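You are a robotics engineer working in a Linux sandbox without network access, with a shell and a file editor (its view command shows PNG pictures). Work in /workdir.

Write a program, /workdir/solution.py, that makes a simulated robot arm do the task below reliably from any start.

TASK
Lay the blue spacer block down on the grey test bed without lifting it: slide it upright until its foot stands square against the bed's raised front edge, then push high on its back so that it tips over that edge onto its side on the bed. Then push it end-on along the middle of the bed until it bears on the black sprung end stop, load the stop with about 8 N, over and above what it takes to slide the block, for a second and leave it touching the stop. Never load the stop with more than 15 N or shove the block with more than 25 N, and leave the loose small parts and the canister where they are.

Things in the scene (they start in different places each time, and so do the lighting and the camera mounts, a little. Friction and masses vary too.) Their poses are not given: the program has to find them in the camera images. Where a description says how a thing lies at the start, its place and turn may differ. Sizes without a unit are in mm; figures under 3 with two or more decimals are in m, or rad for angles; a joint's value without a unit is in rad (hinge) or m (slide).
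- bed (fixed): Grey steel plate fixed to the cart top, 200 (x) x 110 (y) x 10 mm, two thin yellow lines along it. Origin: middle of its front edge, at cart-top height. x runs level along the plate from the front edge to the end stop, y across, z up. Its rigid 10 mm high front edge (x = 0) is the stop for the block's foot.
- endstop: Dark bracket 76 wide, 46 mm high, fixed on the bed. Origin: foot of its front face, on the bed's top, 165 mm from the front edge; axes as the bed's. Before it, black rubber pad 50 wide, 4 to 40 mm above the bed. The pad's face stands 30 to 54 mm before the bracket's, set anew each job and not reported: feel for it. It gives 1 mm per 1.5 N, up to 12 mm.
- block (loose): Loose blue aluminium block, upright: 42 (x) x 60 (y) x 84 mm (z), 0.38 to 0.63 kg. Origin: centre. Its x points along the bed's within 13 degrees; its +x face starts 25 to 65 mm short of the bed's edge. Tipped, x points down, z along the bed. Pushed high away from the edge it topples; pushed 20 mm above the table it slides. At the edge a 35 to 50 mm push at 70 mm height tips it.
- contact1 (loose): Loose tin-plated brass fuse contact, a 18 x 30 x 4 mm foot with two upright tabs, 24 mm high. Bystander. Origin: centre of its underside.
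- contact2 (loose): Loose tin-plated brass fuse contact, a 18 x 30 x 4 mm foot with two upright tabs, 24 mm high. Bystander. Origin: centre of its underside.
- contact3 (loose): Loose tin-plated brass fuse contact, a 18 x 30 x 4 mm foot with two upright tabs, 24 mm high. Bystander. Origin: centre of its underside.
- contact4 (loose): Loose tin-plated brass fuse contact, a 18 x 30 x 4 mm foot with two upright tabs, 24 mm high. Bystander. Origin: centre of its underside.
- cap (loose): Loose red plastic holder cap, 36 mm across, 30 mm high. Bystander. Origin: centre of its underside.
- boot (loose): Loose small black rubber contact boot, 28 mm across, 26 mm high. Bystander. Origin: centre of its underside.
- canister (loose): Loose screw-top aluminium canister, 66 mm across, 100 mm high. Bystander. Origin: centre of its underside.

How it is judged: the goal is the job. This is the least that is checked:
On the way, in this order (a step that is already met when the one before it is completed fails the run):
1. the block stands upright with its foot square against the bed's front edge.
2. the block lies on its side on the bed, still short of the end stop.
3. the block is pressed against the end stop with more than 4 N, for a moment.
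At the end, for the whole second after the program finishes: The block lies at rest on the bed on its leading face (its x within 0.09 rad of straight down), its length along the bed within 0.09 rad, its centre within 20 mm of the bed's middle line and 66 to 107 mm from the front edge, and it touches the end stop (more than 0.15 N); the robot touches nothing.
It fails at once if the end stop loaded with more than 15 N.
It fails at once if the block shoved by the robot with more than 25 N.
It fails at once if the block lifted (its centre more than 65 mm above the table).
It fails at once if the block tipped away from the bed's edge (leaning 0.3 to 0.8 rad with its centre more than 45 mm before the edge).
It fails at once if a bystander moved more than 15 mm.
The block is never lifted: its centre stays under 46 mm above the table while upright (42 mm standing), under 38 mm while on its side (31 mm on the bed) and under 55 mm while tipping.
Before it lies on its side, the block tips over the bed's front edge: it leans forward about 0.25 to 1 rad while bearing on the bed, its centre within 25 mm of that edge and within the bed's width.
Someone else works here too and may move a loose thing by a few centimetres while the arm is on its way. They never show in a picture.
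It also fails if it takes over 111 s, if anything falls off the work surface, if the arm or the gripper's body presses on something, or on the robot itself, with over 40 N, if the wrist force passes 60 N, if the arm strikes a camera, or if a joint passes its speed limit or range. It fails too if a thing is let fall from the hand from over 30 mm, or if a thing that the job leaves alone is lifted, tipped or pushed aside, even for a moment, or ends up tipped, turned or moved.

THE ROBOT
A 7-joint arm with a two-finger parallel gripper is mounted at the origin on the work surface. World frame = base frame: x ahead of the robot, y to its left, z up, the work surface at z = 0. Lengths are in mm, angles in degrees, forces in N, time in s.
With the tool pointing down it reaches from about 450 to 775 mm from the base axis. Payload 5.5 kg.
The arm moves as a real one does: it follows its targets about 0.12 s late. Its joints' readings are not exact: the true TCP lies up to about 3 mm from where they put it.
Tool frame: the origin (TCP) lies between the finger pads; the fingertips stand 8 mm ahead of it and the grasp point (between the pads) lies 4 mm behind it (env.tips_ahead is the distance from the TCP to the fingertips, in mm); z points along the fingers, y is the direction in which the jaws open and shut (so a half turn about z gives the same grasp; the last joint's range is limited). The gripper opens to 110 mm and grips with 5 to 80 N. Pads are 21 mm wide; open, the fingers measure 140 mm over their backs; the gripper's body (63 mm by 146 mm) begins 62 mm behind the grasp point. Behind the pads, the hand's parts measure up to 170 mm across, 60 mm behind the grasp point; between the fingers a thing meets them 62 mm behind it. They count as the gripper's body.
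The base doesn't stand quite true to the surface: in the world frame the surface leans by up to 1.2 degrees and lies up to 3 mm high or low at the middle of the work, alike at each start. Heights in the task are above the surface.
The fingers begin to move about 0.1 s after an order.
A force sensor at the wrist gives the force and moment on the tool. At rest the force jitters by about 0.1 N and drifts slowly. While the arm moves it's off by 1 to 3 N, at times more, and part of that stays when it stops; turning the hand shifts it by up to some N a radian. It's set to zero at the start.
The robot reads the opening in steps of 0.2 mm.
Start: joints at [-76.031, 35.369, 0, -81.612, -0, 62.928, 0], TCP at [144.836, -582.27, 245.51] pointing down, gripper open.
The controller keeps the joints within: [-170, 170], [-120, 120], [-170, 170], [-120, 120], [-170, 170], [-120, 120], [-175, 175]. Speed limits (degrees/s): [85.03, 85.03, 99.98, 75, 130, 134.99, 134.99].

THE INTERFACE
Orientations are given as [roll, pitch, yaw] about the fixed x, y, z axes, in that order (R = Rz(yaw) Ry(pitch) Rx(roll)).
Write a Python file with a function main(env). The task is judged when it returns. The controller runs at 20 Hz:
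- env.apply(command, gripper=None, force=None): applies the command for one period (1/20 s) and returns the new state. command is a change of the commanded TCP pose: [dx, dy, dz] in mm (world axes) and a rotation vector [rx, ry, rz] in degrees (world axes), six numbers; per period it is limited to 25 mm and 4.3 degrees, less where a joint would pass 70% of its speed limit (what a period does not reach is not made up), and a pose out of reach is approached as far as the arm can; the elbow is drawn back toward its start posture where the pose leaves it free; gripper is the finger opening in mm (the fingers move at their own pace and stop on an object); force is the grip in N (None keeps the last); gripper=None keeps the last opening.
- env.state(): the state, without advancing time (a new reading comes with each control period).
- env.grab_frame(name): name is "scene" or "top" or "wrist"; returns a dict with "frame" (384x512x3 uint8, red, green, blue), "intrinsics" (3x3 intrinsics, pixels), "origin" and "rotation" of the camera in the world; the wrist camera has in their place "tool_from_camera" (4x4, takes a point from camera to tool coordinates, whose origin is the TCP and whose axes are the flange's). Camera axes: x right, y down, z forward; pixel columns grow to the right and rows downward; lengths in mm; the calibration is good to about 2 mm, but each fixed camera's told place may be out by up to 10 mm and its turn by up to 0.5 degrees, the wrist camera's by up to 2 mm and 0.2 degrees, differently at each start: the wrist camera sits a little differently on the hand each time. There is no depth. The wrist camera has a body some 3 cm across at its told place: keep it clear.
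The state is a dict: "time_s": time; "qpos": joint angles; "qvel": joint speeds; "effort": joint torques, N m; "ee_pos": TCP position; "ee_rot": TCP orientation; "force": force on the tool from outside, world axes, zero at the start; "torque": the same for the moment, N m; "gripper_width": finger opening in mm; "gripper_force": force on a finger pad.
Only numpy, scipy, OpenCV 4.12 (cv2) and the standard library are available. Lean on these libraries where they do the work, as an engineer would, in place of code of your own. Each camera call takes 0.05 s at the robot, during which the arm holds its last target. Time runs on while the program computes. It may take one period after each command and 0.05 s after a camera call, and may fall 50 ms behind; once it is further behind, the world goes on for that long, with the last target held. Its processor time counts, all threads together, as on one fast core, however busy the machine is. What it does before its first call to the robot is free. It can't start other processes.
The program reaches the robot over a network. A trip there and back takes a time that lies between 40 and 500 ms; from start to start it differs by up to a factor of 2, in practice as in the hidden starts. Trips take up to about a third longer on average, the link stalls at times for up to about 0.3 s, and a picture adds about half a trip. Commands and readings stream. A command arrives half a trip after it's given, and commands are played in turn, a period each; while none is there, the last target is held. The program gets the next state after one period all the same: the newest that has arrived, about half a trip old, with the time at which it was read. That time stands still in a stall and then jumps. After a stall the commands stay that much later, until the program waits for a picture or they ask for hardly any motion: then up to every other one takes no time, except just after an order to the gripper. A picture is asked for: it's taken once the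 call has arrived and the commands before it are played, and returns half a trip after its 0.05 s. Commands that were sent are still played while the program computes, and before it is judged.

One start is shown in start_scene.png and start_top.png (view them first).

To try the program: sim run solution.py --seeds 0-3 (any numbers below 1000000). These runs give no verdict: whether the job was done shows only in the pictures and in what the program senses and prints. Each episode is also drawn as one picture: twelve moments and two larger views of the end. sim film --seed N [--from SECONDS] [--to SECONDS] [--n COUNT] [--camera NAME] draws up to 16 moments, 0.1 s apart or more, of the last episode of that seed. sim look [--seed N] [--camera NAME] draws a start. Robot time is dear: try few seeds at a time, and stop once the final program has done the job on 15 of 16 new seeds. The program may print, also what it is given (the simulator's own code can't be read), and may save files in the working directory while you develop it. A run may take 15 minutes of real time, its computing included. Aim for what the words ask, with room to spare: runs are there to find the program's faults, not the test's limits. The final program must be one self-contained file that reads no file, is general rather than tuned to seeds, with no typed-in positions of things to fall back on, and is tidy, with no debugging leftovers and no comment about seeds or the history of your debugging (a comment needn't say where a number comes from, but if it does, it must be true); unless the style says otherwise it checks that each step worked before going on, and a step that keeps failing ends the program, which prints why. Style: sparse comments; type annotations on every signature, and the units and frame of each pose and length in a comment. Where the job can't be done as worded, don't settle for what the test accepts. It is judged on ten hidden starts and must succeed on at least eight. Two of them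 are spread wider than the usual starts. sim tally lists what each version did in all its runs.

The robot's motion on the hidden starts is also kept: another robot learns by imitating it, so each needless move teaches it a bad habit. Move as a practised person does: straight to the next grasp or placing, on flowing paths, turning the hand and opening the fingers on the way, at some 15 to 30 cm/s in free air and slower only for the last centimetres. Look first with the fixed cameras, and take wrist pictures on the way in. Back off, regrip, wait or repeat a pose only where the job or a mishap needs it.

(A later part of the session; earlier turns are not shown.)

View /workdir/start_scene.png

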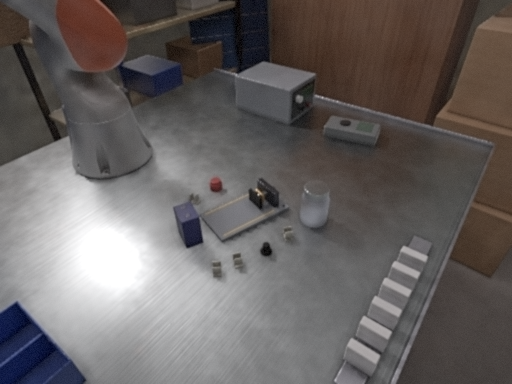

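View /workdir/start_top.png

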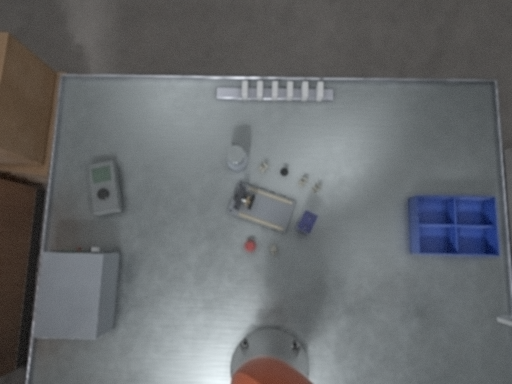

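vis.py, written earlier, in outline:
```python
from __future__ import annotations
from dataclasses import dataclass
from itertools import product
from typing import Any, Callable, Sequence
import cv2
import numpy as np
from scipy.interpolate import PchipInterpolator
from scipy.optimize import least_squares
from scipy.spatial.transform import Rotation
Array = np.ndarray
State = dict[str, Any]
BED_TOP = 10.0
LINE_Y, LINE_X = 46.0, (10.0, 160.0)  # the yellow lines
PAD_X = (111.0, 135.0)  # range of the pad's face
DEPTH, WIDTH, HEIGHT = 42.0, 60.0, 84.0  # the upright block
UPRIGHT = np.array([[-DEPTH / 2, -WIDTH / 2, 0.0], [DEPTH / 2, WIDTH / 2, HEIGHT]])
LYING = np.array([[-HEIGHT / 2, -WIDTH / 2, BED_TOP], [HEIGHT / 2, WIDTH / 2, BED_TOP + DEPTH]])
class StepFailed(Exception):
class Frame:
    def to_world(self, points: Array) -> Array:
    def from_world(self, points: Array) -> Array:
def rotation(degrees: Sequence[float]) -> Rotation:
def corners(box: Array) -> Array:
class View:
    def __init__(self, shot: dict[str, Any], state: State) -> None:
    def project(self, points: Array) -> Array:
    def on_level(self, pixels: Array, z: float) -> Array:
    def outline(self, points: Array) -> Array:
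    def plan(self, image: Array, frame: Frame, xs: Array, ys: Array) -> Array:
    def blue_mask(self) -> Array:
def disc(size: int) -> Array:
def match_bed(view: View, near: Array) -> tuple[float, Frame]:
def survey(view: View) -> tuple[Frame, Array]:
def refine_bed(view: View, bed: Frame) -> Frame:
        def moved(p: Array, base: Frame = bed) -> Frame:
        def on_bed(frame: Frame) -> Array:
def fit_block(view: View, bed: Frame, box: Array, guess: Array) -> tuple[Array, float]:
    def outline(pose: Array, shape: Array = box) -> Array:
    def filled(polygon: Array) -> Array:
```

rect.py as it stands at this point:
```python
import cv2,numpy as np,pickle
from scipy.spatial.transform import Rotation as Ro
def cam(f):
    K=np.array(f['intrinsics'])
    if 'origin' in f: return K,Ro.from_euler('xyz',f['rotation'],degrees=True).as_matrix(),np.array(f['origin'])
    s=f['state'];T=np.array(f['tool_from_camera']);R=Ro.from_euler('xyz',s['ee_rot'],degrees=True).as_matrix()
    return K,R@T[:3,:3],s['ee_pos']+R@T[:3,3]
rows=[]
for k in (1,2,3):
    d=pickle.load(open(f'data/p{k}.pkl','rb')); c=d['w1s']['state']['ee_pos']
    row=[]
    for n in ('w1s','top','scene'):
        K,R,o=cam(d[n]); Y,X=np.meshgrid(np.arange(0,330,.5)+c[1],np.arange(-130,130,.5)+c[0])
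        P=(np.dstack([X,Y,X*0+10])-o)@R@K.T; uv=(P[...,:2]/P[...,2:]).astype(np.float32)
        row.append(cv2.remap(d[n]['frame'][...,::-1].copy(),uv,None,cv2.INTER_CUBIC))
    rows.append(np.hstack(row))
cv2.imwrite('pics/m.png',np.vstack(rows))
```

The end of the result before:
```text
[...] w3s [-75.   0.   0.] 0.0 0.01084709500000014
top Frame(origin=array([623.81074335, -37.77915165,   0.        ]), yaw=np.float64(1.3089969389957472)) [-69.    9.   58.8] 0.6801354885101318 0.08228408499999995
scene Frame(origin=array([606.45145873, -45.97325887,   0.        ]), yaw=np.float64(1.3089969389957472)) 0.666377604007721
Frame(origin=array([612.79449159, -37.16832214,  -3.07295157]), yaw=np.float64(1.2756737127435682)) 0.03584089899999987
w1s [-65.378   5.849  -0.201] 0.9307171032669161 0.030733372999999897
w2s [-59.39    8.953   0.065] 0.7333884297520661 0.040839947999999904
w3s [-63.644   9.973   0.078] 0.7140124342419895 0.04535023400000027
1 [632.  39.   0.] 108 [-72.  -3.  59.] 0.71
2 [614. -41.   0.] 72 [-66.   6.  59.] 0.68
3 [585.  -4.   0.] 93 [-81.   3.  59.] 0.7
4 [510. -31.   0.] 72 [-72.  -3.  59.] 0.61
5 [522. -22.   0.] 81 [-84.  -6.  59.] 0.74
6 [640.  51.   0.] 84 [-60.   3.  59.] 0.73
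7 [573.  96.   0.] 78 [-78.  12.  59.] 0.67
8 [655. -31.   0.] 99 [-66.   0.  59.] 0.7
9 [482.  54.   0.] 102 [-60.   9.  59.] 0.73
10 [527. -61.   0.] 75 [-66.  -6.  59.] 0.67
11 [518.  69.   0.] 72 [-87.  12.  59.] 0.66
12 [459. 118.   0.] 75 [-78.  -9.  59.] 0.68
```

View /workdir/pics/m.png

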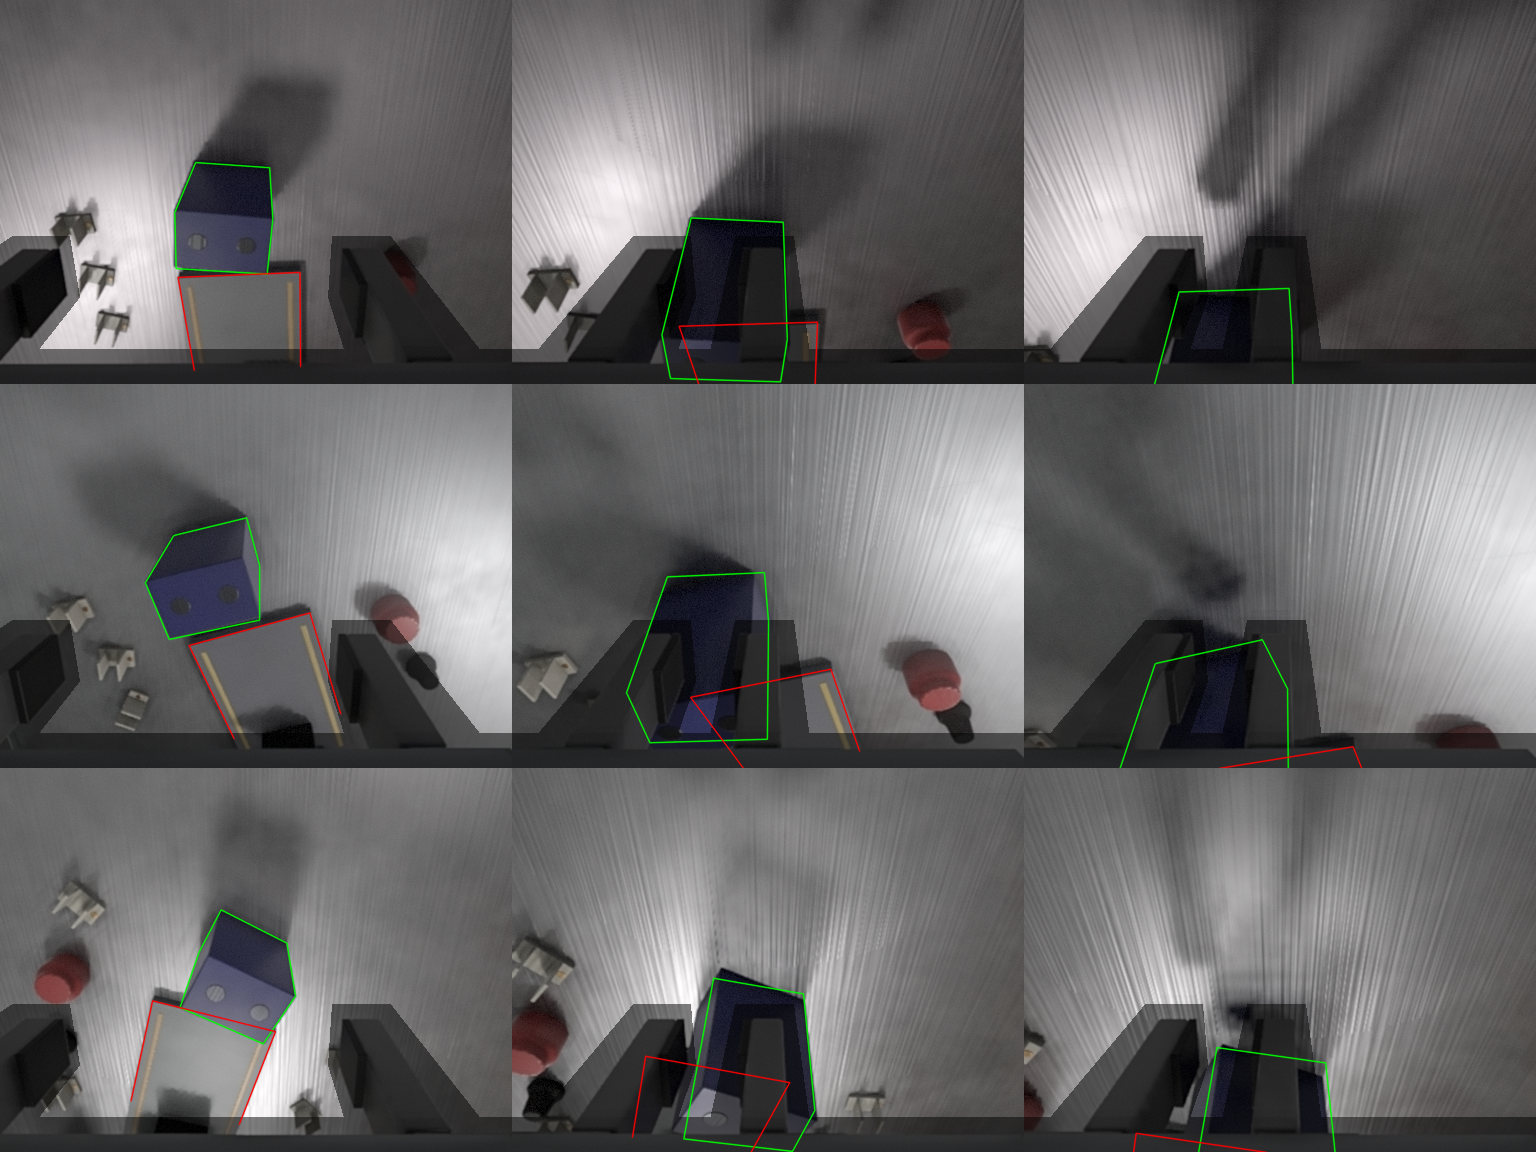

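```bash
cd /workdir; cat > mot.py <<'E'


# ---------------------------------------------------------------- moving

# A hand pose is [x, y, z, yaw, lean, tilt] (mm, rad, bed frame): the middle of the fingertips'
# leading edge, the turn about z, the sideways lean about x, and the backward tilt of the hand.
PERIOD = 0.05
ACCELERATION = 500.0  # mm/s^2
TILT = np.radians(20)  # only the fingertips touch the block
SPREAD = 22.0  # mm between the fingers: two contacts keep the block square
DOWN = rotation([180, 0, 0])


class Arm:
    """Streams hand poses to the robot and reports what the hand feels, in the bed frame."""

    def __init__(self, env: Any, bed: Frame) -> None:
        self.env, self.bed = env, bed
        self.tip = np.array([10.5, 0.0, env.tips_ahead])  # mm, tool frame
        self.state: State = env.state()
        self.position = np.array(self.state["ee_pos"])  # commanded TCP: mm, world frame
        self.attitude = rotation(self.state["ee_rot"])
        self.opening: float | None = None
        self.felt: list[tuple[float, float]] = []  # fingertip x (mm) and push along x (N)

    def pose(self) -> Array:
        """The commanded hand pose."""
        yaw, lean, pitch = (Rotation.from_euler("z", -self.bed.yaw) * self.attitude * DOWN).as_euler("ZXY")
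        return np.r_[self.bed.from_world(self.position + self.attitude.apply(self.tip)), yaw, lean, -pitch]

    def step(self, pose: Array) -> None:
        """Command a hand pose for one period."""
        attitude = Rotation.from_euler("ZXY", [self.bed.yaw + pose[3], pose[4], -pose[5]]) * DOWN
        position = self.bed.to_world(pose[:3]) - attitude.apply(self.tip)
        turn = (attitude * self.attitude.inv()).as_rotvec(degrees=True)
        state = self.env.apply(np.r_[position - self.position, turn], gripper=self.opening)
        self.position, self.attitude = position, attitude
        if state["time_s"] > self.state["time_s"]:
            tip = self.bed.from_world(state["ee_pos"] + rotation(state["ee_rot"]).apply(self.tip))
            self.felt.append((tip[0], -np.dot(state["force"][:2], [np.cos(self.bed.yaw), np.sin(self.bed.yaw)])))
        self.state = state

    def hold(self, seconds: float) -> None:
        pose = self.pose()
        for _ in range(round(seconds / PERIOD)):
            self.step(pose)

    def glide(self, route: Sequence[tuple[Array, float]], end_speed: float = 0.0) -> None:
        """Follow a smooth path through hand poses, each with the speed (mm/s) of the leg to it."""
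        poses = np.array([self.pose()] + [pose for pose, _ in route])
        legs = np.linalg.norm(np.diff(poses, axis=0) * [1, 1, 1, 100, 100, 100], axis=1) + 1e-3
        knots = np.r_[0.0, np.cumsum(legs)]
        path = PchipInterpolator(knots, poses)
        along = np.linspace(0.0, knots[-1], int(4 * knots[-1]) + 4)
        speed = np.array([v for _, v in route], float)[np.searchsorted(knots[1:-1], along)]
        speed[0], speed[-1] = 0.0, end_speed
        gain = 2 * ACCELERATION * along
        speed = np.sqrt(np.minimum(np.minimum.accumulate(speed ** 2 - gain) + gain,
                                   np.minimum.accumulate((speed ** 2 + gain)[::-1])[::-1] - gain).clip(0))
        times = np.r_[0.0, np.cumsum(2 * np.diff(along) / (speed[1:] + speed[:-1]))]
        ticks = np.interp(np.arange(0.0, times[-1] + PERIOD, PERIOD), times, along)
        for distance in ticks[1:]:
            self.step(path(distance))

    def look(self) -> View:
        """A wrist picture, once the arm has caught up with its target."""
        self.hold(0.15)
        shot = self.env.grab_frame("wrist")
        self.state = self.env.state()
        return View(shot, self.state)


def hand(bed: Frame, x: float, y: float, z: float, yaw: float = 0.0, tilt: float = TILT) -> Array:
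    """A hand pose (mm, rad, bed frame), leaning outward where the wrist would crowd the base."""
    base = bed.from_world(np.zeros(3))
    lean = np.sign(base[1]) * np.clip((435 - abs(base[1])) / 260, 0.0, 0.25)
    return np.array([x, y, z, yaw, lean, tilt])


def pushing_route(bed: Frame, block: Array, half: float, z: float, end_x: float,
                  speed: float) -> list[tuple[Array, float]]:
    """Hand poses that steer a block [x, y, yaw] of half length `half` toward the middle line and
    square it, ending with its centre at end_x; the push is at height z (mm, rad, bed frame)."""
    travel = max(end_x - block[0], 0.0)
    shift = np.clip(-block[1], -0.3 * travel, 0.3 * travel)
    route = []
    for share in (0.0, 0.45, 0.9, 1.0):
        done = min(share / 0.9, 1.0)
        yaw = block[2] * (1 - done)
        x, y = end_x - travel * (1 - share), block[1] + shift * done
        route.append((hand(bed, x - half * np.cos(yaw), y - half * np.sin(yaw), z, yaw), speed))
    return route


def behind(pose: Array, back: float, up: float = 0.0) -> Array:
    """The hand pose drawn back along its heading and raised (mm, bed frame)."""
    return pose + [-back * np.cos(pose[3]), -back * np.sin(pose[3]), up, 0, 0, 0]


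# ---------------------------------------------------------------- the job

def main(env: Any) -> None:
    bed, centre = survey(View(env.grab_frame("top"), env.state()))
    arm = Arm(env, bed)
    c = bed.from_world(centre)
    goal = hand(bed, c[0] - 25, c[1], 165, 0, np.radians(12))
    start = arm.pose()
    mid = (start + goal) / 2
    ends = bed.to_world(np.array([start[:3], goal[:3], mid[:3]]))
    r = np.hypot(ends[:, 0], ends[:, 1])
    ends[2, :2] *= max(1, min(r[0], r[1], 520) / r[2])
    mid[:3] = bed.from_world(ends[2])
    arm.glide([(mid, 300), (goal, 300)])
    view = arm.look()
    bed = arm.bed = refine_bed(view, bed)
    block, q = fit_block(view, bed, UPRIGHT, np.r_[c[:2], 0])
    print(bed, 'top', c.round(1), 'block', block.round(3), q)
    arm.opening = SPREAD
    route = pushing_route(bed, block, DEPTH / 2, 20, -DEPTH / 2 - 4, 50)
    first = route[0][0]
    arm.glide([(behind(first, 30, 60), 200), (behind(first, 24, 12), 200), (behind(first, 8), 100)] + route, 3)
    print('creep', arm.state['time_s'])
    pose = arm.pose()
    while pose[0] < -DEPTH + 6 and arm.felt[-1][1] < 7:
        pose[0] = min(pose[0] + 0.1, max(arm.felt[-1][0] + 1.0, pose[0]))
        arm.step(pose)
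    arm.hold(0.6)
    print('seated', arm.felt[-1], pose.round(2), arm.state['time_s'])
    edge = arm.felt[-1][0] + DEPTH
    y = pose[1]
    route = [(hand(bed, edge - DEPTH - 7, y, 32), 100), (hand(bed, edge - DEPTH - 7, y, 64), 150)]
    route += [(hand(bed, edge - DEPTH - 2, y, 70), 60)]
    for a in np.radians([0, 11, 22, 33, 44]):
        route.append((hand(bed, edge - DEPTH * np.cos(a) + 60 * np.sin(a), y, BED_TOP + DEPTH * np.sin(a) + 60 * np.cos(a)), 60))
    arm.glide(route)
    arm.hold(0.15)
    view = arm.look()
    block, q = fit_block(view, bed, LYING, np.array([30, y, 0]))
    print('lying', block.round(3), q, arm.state['time_s'])
    if q < 0.6:
        return
    route = pushing_route(bed, block, HEIGHT / 2, 29, edge + PAD_X[0] - HEIGHT / 2 - 3, 50)
    first = route[0][0]
    arm.glide([(behind(first, 10, 42), 150), (behind(first, 16, 10), 150), (behind(first, 7), 80)] + route, 8)
    print('feel', arm.state['time_s'])
    arm.hold(0.0)
    pose = arm.pose()
    while pose[0] < 65 and (arm.felt[-1][1] < 7 or arm.felt[-1][0] < 26):
        pose[0] = min(pose[0] + 0.3, max(arm.felt[-1][0] + 2.5, pose[0]))
        arm.step(pose)
    arm.hold(1.6)
    print('loaded', arm.felt[-1], pose.round(2), arm.state['time_s'])
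    arm.glide([(behind(pose, 8), 10), (behind(pose, 22, 15), 100), (behind(pose, 10, 60), 150)])
    view = arm.look()
    print(fit_block(view, bed, LYING, np.array([pose[0] + 38, pose[1], 0])))
E
cat > rec.py <<'E'


class _Rec:
    def __init__(s, env):
        s.env=env; s.tips_ahead=env.tips_ahead; s.log=[]; s.shots=[]
    def state(s): return s.env.state()
    def apply(s,c,**k):
        st=s.env.apply(c,**k); s.log.append((np.array(c),st)); return st
    def grab_frame(s,n):
        f=s.env.grab_frame(n); s.shots.append(dict(f,name=n,state=s.env.state(),i=len(s.log))); return f
_main=main
_arms=[]
_init=Arm.__init__
def _i(self,*a): _init(self,*a); _arms.append(self)
Arm.__init__=_i
def main(env):
    import pickle,time
    r=_Rec(env)
    try: _main(r)
    finally:
        b=_arms[-1].bed if _arms else None
        name='data/r_%d.pkl'%(b.origin[0]*100 if b else 0)
        pickle.dump(dict(log=r.log,shots=r.shots,bed=(b.origin,b.yaw) if b else None),open(name,'wb')); print(name)
E
cat vis.py mot.py rec.py > dev.py; sim run dev.py --seeds 4-5; python3 -c "import matplotlib"
```

```text
seed 4: ran (21.81 s, 0.13 s of it while the program computed)
  peaks (forces smoothed over 0.04 s; joint_speed as a share of its limit): {'wrist_N': 16.07, 'joint_speed': 0.31}
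  printed:
    Frame(origin=array([515.48644879, -20.38224861,  -4.98530077]), yaw=np.float64(1.2705824129906462)) top [-78.   -3.   58.8] block [-64.627  -2.596  -0.138] 0.9744888023369036
    creep 5.675
    seated (np.float64(-45.92506095943562), np.float64(13.09572270299283)) [-45.12  -0.    20.    -0.    -0.     0.35] 7.325
    lying [10.498  0.947  0.   ] 0.964846840736973 9.6583
    feel 11.8
    loaded (np.float64(47.69376258986036), np.float64(10.031297219060406)) [48.27  0.   29.   -0.   -0.    0.35] 18.3583
    (array([ 8.93807589e+01, -2.70056596e-01,  2.87116081e-03]), 0.9650179395181958)
    data/r_51548.pkl
seed 5: ran (20.3 s)
  peaks (forces smoothed over 0.04 s; joint_speed as a share of its limit): {'wrist_N': 13.36, 'joint_speed': 0.3}
  printed:
    Frame(origin=array([514.16867035, -16.24419022,  -5.22306385]), yaw=np.float64(1.4114814554684698)) top [-87.   -3.   58.8] block [-83.033  -2.742  -0.182] 0.9600583090379009
    creep 5.9167
    seated (np.float64(-44.71396693228292), np.float64(13.261031758289574)) [-43.9    0.    20.    -0.    -0.     0.35] 7.8667
    lying [10.733 -0.574 -0.025] 0.9690048028593767 10.225
    feel 12.375
    loaded (np.float64(36.358435433202416), np.float64(9.441312486588506)) [36.89 -0.   29.   -0.   -0.    0.35] 16.825
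    (array([ 7.75279595e+01, -3.96931449e-01, -1.88322391e-03]), 0.9622281571919115)
    data/r_51416.pkl
seed 4 drawn, picture: /workdir/pics/film_6_4.png
seed 5 drawn, picture: /workdir/pics/film_6_5.png
2 run
Traceback (most recent call last):
  File "<string>", line 1, in <module>
    import matplotlib
ModuleNotFoundError: No module named 'matplotlib'
```

```bash
cd /workdir; cat > an.py <<'E'
import pickle,sys,cv2,numpy as np
from vis import *
def trace(fn):
    d=pickle.load(open(fn,'rb')); bed=Frame(*d['bed']); out=[]
    for c,s in d['log']:
        p=bed.from_world(s['ee_pos']+rotation(s['ee_rot']).apply([10.5,0,8])); f=-Rotation.from_euler('z',-bed.yaw).apply(s['force'])
        out.append([s['time_s'],*p,*f,np.linalg.norm(c[:3])*20])
    return np.array(out),d
if __name__=='__main__':
    rows=[]
    for fn in sys.argv[1:]:
        T,d=trace(fn); im=np.full((420,1900,3),255,np.uint8); tm=T[-1,0]
        X=lambda t:((t-3)/(tm-3)*1900)
        for v in range(-5,21,5): cv2.line(im,(0,300-v*14),(1900,300-v*14),(220,220,220)); cv2.putText(im,f'{v}N {v*10}mm',(0,300-v*14),0,.4,(0,0,0))
        for t in range(3,int(tm)+1): cv2.line(im,(int(X(t)),0),(int(X(t)),420),(235,235,235)); cv2.putText(im,str(t),(int(X(t)),415),0,.4,(0,0,0))
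        for j,sc,col in ((1,1.4,(0,0,0)),(3,1.4,(150,150,150)),(4,14,(0,0,255)),(5,14,(0,180,0)),(6,14,(255,0,0)),(7,1.4,(0,180,220))):
            cv2.polylines(im,[np.c_[X(T[:,0]),300-T[:,j]*sc].astype(np.int32)],False,col,1,cv2.LINE_AA)
        rows.append(im)
    cv2.imwrite('pics/t.png',np.vstack(rows))
E
python3 an.py data/r_51548.pkl data/r_51416.pkl; python3 -c "
from an import *
np.set_printoptions(suppress=True,precision=2,linewidth=150)
T,d=trace('data/r_51548.pkl'); print(T[(T[:,0]>5.2)&(T[:,0]<7.6)]); print(T[(T[:,0]>14.5)][::2])
cv2.imwrite('pics/m.png',np.vstack([np.hstack([s['frame'][...,::-1] for s in trace(f)[1]['shots']]) for f in ('data/r_51548.pkl','data/r_51416.pkl')]))
"
```

View /workdir/pics/t.png

View /workdir/pics/m.png

View /workdir/pics/film_6_4.png

```text
[[  5.22 -85.39   0.38  20.03   0.16  -0.29  -0.19  46.16]
 [  5.28 -82.99   0.29  20.01   0.54  -0.73  -0.98  45.98]
 [  5.32 -81.01   0.24  20.02   0.51  -0.59  -1.05  46.  ]
 [  5.38 -78.29   0.18  20.02   0.36  -1.34  -0.97  46.21]
 [  5.42 -75.96   0.15  20.01   0.59  -0.87  -0.45  46.6 ]
 [  5.47 -73.66   0.12  20.02   0.83  -0.09  -0.15  47.18]
 [  5.53 -71.35   0.09  20.02   0.72  -0.46  -0.23  47.96]
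 [  5.58 -69.04   0.07  20.01   0.49  -0.2   -0.72  48.68]
 [  5.61 -67.49   0.06  20.02   0.44  -0.2   -0.87  31.98]
 [  5.67 -64.41   0.04  20.01   0.95  -0.17  -1.44   7.63]
 [  5.72 -62.1    0.01  20.01   0.89  -0.14  -1.43   0.  ]
 [  5.78 -59.8   -0.02  20.02   1.25  -0.58  -1.43   0.  ]
 [  5.81 -58.26  -0.05  20.02   0.73  -0.05  -1.38   0.  ]
 [  5.87 -55.54  -0.06  20.01   1.18  -0.16  -0.67   0.  ]
 [  5.92 -52.79  -0.1   20.01   1.42  -0.37  -0.71   0.  ]
 [  5.97 -50.83  -0.13  20.01   0.8    0.02  -0.47   0.  ]
 [  6.03 -48.39  -0.07  20.02  -0.11  -0.41  -0.62   0.  ]
 [  6.08 -47.08  -0.04  20.02  -0.14  -0.34  -0.53   0.  ]
 [  6.12 -46.51  -0.03  20.02   0.34  -0.63  -0.51   0.  ]
 [  6.17 -46.22  -0.04  20.02   1.68  -0.82  -1.06   2.  ]
 [  6.22 -46.23  -0.04  20.     2.23  -0.97  -1.89   2.  ]
 [  6.27 -46.25  -0.06  20.     2.79  -1.07  -1.8    2.  ]
 [  6.33 -46.23  -0.05  20.     3.24  -1.23  -1.88   2.  ]
 [  6.38 -46.23  -0.05  20.     3.27  -1.41  -1.93   2.  ]
 [  6.42 -46.22  -0.06  20.     3.29  -1.42  -1.88   2.  ]
 [  6.47 -46.22  -0.06  20.     3.46  -1.51  -1.98   2.  ]
 [  6.53 -46.22  -0.06  20.     3.55  -1.24  -1.93   1.51]
 [  6.58 -46.19  -0.05  19.99   3.86  -1.33  -2.15   0.13]
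 [  6.62 -46.16  -0.06  19.99   4.92  -1.77  -2.93   0.58]
 [  6.67 -46.12  -0.07  19.99   6.16  -2.02  -3.38   0.61]
 [  6.72 -46.09  -0.06  19.98   7.15  -2.41  -3.54   0.75]
 [  6.78 -46.06  -0.07  19.98   8.28  -2.84  -4.37   0.  ]
 [  6.83 -46.02  -0.07  19.97   9.5   -2.96  -5.08   0.  ]
 [  6.87 -46.01  -0.07  19.97  10.58  -3.19  -5.65   0.  ]
 [  6.92 -45.97  -0.08  19.96  11.54  -3.43  -6.2    0.  ]
 [  6.97 -45.96  -0.08  19.96  12.12  -3.65  -6.45   0.  ]
 [  7.03 -45.94  -0.08  19.96  12.38  -3.91  -6.52   0.  ]
 [  7.08 -45.94  -0.08  19.95  12.76  -3.89  -6.97   0.  ]
 [  7.12 -45.93  -0.08  19.95  13.13  -3.91  -7.01   0.  ]
 [  7.17 -45.93  -0.09  19.95  13.06  -4.16  -7.16   0.  ]
 [  7.22 -45.92  -0.08  19.95  13.29  -4.15  -7.15   0.  ]
 [  7.28 -45.92  -0.08  19.96  13.34  -4.24  -7.21   0.  ]
 [  7.33 -45.93  -0.09  19.95  13.1   -4.01  -7.18   0.  ]
 [  7.37 -45.92  -0.09  19.95  13.16  -4.    -7.27  13.51]
 [  7.42 -45.93  -0.08  19.95  13.3   -4.03  -7.13  40.75]
 [  7.47 -45.93  -0.09  19.95  13.08  -4.08  -7.25  68.53]
 [  7.53 -45.93  -0.09  19.96  13.28  -3.86  -7.39  90.11]
 [  7.58 -45.92  -0.08  19.95  13.13  -4.02  -7.13  91.17]]
[[ 14.51  32.95  -0.06  29.01   1.27  -0.34  -1.69   6.  ]
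 [ 14.61  33.55  -0.06  29.02   1.06  -0.41  -1.69   6.  ]
 [ 14.71  34.16  -0.06  29.02   0.94  -0.7   -1.33   6.  ]
 [ 14.81  34.76  -0.06  29.02   1.28  -0.59  -1.64   6.  ]
 [ 14.91  35.35  -0.07  29.02   1.23  -0.43  -1.09   6.  ]
 [ 15.01  35.95  -0.06  29.02   1.2   -0.53  -1.41   6.  ]
 [ 15.11  36.55  -0.07  29.02   1.29  -0.59  -1.26   6.  ]
 [ 15.21  37.16  -0.06  29.02   1.14  -0.28  -1.39   6.  ]
 [ 15.31  37.75  -0.06  29.02   1.07  -0.23  -1.17   6.  ]
 [ 15.41  38.35  -0.08  29.03   1.22  -0.57  -1.65   6.  ]
 [ 15.51  38.96  -0.06  29.02   1.23  -0.55  -1.35   6.  ]
 [ 15.6   39.5   -0.07  29.02   1.09  -0.65  -1.73   6.  ]
 [ 15.7   40.11  -0.06  29.02   1.16  -0.71  -1.59   6.  ]
 [ 15.8   40.71  -0.06  29.02   0.97  -0.69  -1.52   6.  ]
 [ 15.91  41.35  -0.06  29.02   1.11  -0.64  -1.4    6.  ]
 [ 16.01  41.95  -0.06  29.02   1.48  -0.61  -1.47   6.  ]
 [ 16.09  42.42  -0.06  29.01   2.06  -0.77  -1.7    6.  ]
 [ 16.21  43.08  -0.07  29.02   3.09  -1.5   -2.29   6.  ]
 [ 16.3   43.58  -0.08  29.01   3.95  -1.21  -2.62   6.  ]
 [ 16.41  44.18  -0.09  29.01   4.56  -1.45  -3.12   6.  ]
 [ 16.51  44.74  -0.1   29.     5.39  -1.54  -3.64   6.  ]
 [ 16.6   45.24  -0.11  28.99   6.32  -1.29  -4.03   6.  ]
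 [ 16.7   45.8   -0.12  29.     6.98  -1.3   -4.5    6.  ]
 [ 16.81  46.39  -0.13  28.99   8.11  -1.76  -5.01   0.  ]
 [ 16.89  46.86  -0.15  28.99   8.87  -1.81  -5.27   0.  ]
 [ 17.01  47.47  -0.16  28.99   9.53  -1.91  -5.88   0.  ]
 [ 17.11  47.67  -0.16  28.98   9.97  -2.05  -5.99   0.  ]
 [ 17.2   47.67  -0.18  28.98   9.96  -2.15  -5.96   0.  ]
 [ 17.31  47.68  -0.18  28.98  10.17  -1.94  -5.83   0.  ]
 [ 17.41  47.7   -0.18  28.99  10.07  -2.07  -5.98   0.  ]
 [ 17.51  47.69  -0.18  28.98  10.08  -1.92  -6.27   0.  ]
 [ 17.6   47.69  -0.18  28.98  10.3   -1.65  -5.95   0.  ]
 [ 17.71  47.69  -0.18  28.98  10.06  -1.96  -5.95   0.  ]
 [ 17.81  47.69  -0.17  28.98   9.92  -1.76  -6.25   0.  ]
 [ 17.91  47.69  -0.17  28.98   9.87  -2.01  -6.14   0.  ]
 [ 18.    47.69  -0.18  28.98  10.03  -2.1   -6.12   0.  ]
 [ 18.1   47.69  -0.17  28.98  10.12  -2.13  -6.02   0.  ]
 [ 18.19  47.69  -0.16  28.98  10.01  -2.1   -6.25   0.  ]
 [ 18.31  47.69  -0.16  28.98   9.98  -1.98  -6.14   0.  ]
 [ 18.41  47.69  -0.17  28.99  10.17  -2.11  -6.44   5.49]
 [ 18.5   47.7   -0.16  28.98  10.18  -2.27  -6.19  10.82]
 [ 18.6   47.69  -0.15  28.98   9.57  -2.14  -5.9   10.68]
 [ 18.71  47.38  -0.12  29.     5.41  -1.33  -3.73  10.47]
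 [ 18.81  46.5   -0.08  29.     4.55  -1.24  -3.24  10.19]
 [ 18.91  45.52  -0.07  29.01   3.22  -1.14  -2.99   9.83]
 [ 19.01  44.55  -0.05  29.02   1.74  -0.96  -2.02   9.41]
 [ 19.11  43.59  -0.02  29.01   0.67  -0.86  -0.57   8.91]
 [ 19.2   42.73   0.    29.    -0.16  -0.6    0.02  12.87]
 [ 19.31  41.73   0.    29.    -0.53  -0.49   0.43  65.33]
 [ 19.4   40.9    0.01  29.    -0.66  -0.73   0.1  117.64]
 [ 19.5   39.26   0.05  29.25  -1.42  -0.59   0.7   91.81]
 [ 19.61  33.91   0.24  32.52  -0.75  -0.8    1.51 137.34]
 [ 19.71  28.3    0.03  40.17   0.74  -0.83   0.75 135.82]
 [ 19.81  26.7   -0.06  49.99  -0.68  -1.18   0.81  96.21]
 [ 19.91  27.86  -0.04  62.59   0.46  -0.13   0.22  38.24]
 [ 20.01  31.31  -0.14  75.05  -0.09   0.3   -0.69   0.  ]
 [ 20.1   35.09  -0.15  83.38  -1.11  -0.4   -0.78   0.  ]]
```

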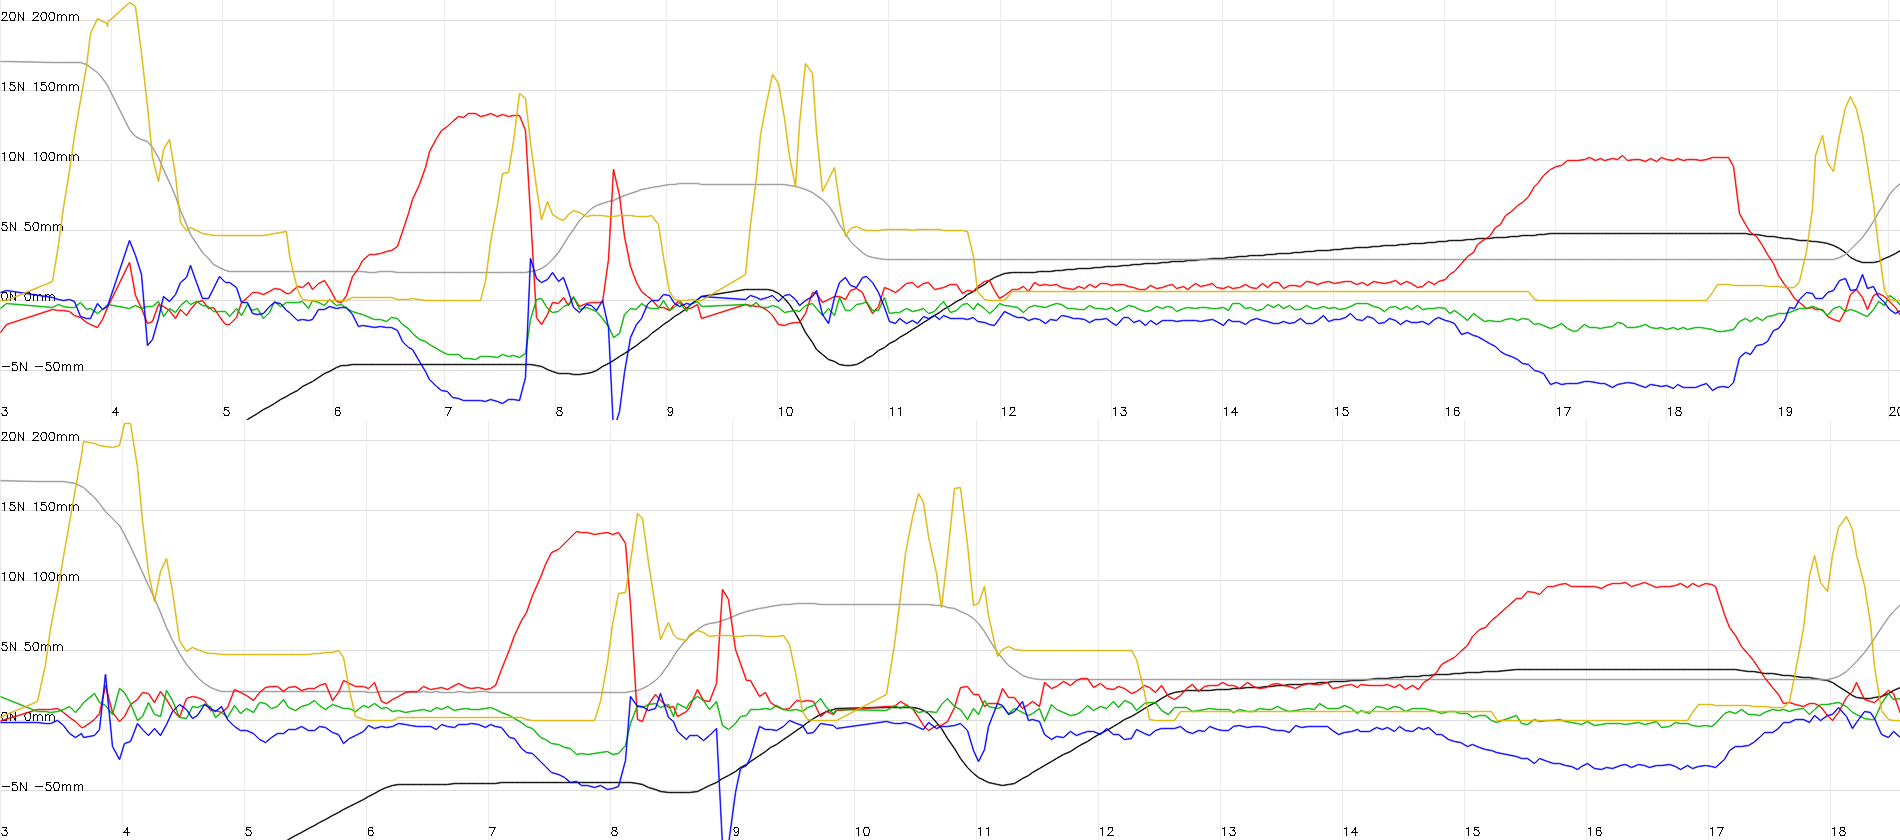

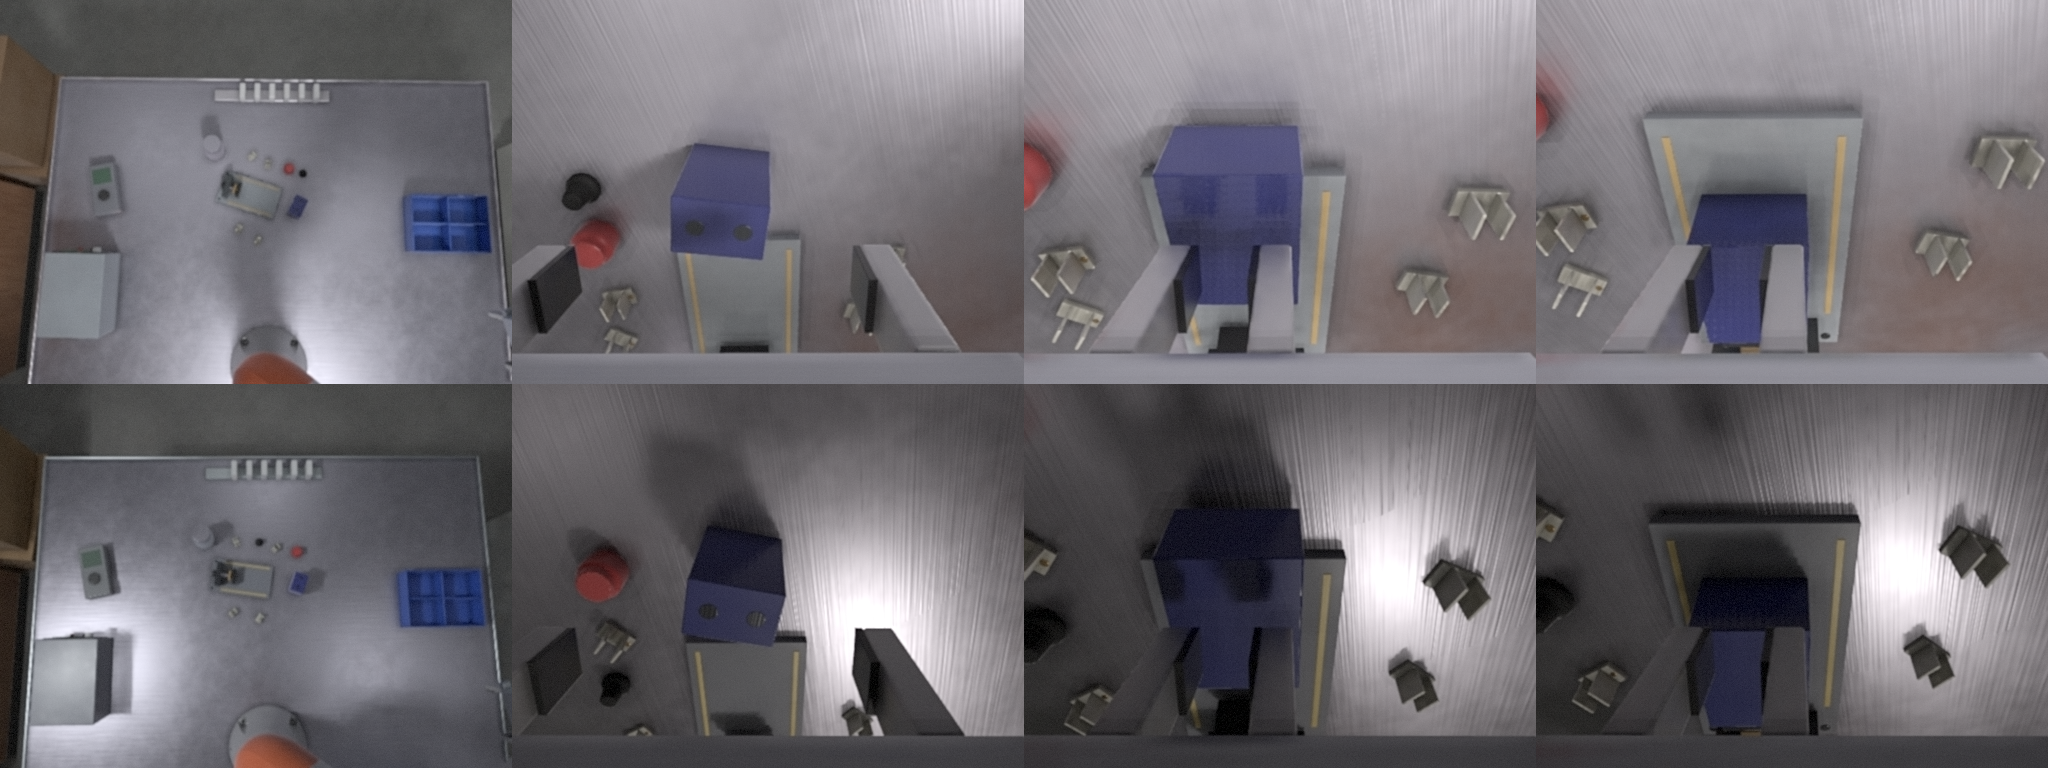

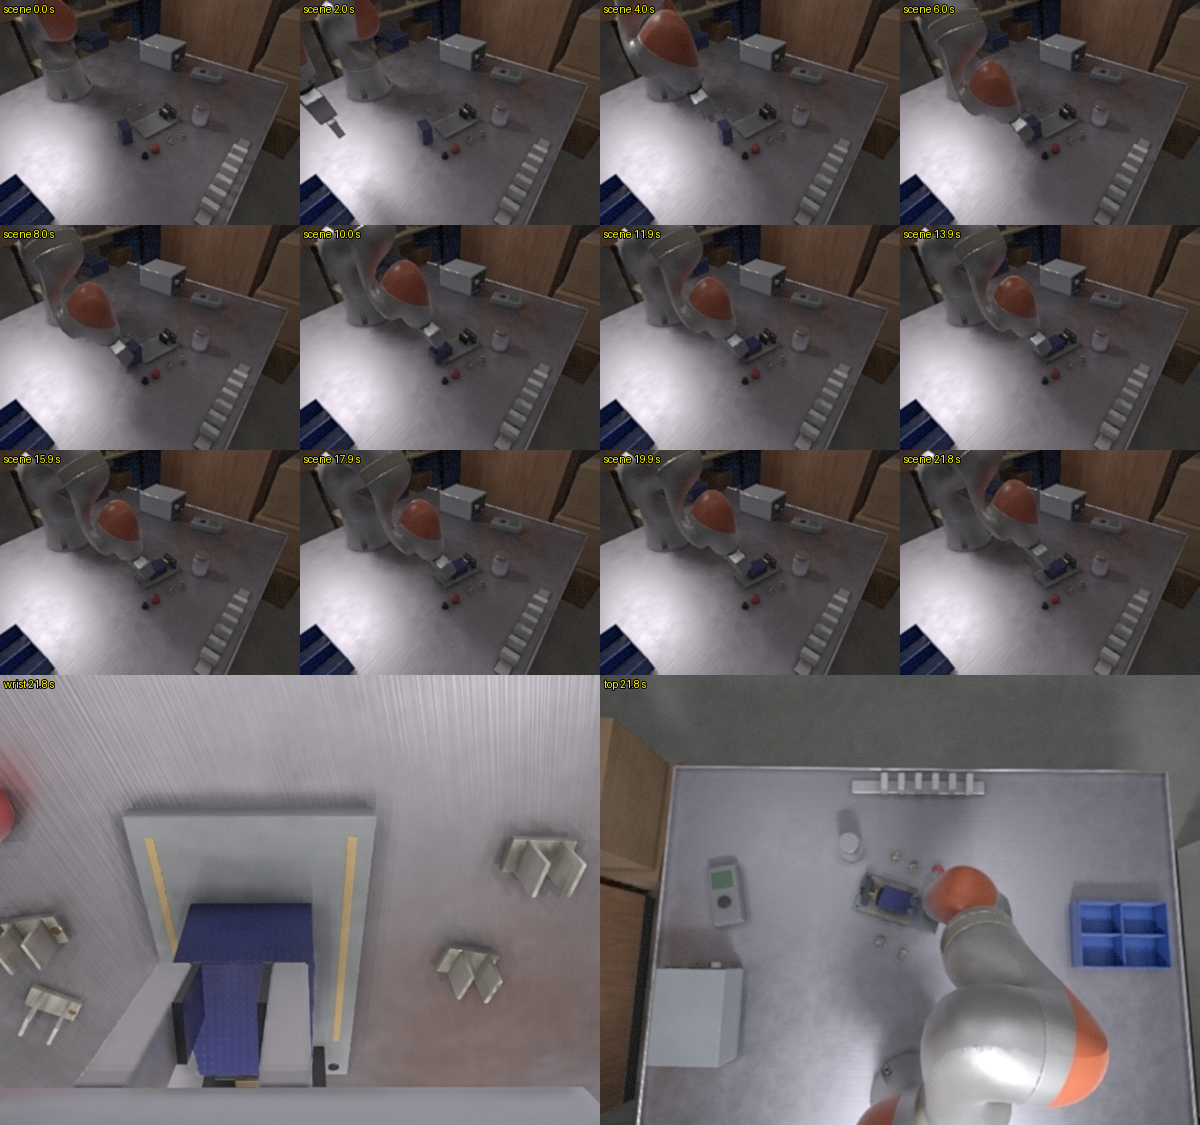

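```bash
cd /workdir; sim film --seed 4 --from 8.3 --to 9.8 --n 16 --camera wrist; cat > ft.py <<'E'
import pickle,cv2,numpy as np
from vis import *
S=[pickle.load(open(f'data/{f}.pkl','rb'))['shots'][1] for f in ('r_51548','r_51416')]+[pickle.load(open(f'data/p{k}.pkl','rb'))['w1s'] for k in (1,2,3)]
rows=[]
for s in S:
    st=s['state'];v=View(s,st);h=st['gripper_width']/2;R=rotation(st['ee_rot']); print(h,np.round(s['tool_from_camera'][:3,3] if hasattr(s['tool_from_camera'],'shape') else 0,1))
    im=cv2.resize(np.clip((s['frame'][...,::-1]/255.)**.6*255,0,255).astype(np.uint8),None,fx=4,fy=4,interpolation=cv2.INTER_CUBIC)
    for sg in (-1,1):
        for x in (-10.5,10.5):
            for y in (h,h+15):
                p=(v.project(st['ee_pos']+R.apply([x,sg*y,8]))+.5)*4; cv2.circle(im,tuple(p.astype(int)),3,(0,0,255),-1)
    rows.append(np.hstack([im[920:1400,0:400],im[920:1400,1280:1680]]))
rows.append(rows[0]*0)
cv2.imwrite('pics/m.png',np.vstack([np.hstack(rows[i:i+2]) for i in (0,2,4)]))
E
python3 ft.py
```

View /workdir/pics/m.png

```text
picture: /workdir/pics/part_0_4.png
55.297 [ -77.2  -23.3 -129.8]
55.297 [ -77.2  -23.3 -129.8]
55.297 [ -77.2  -23.3 -129.8]
55.297 [ -77.2  -23.3 -129.8]
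55.297 [ -77.2  -23.3 -129.8]
```

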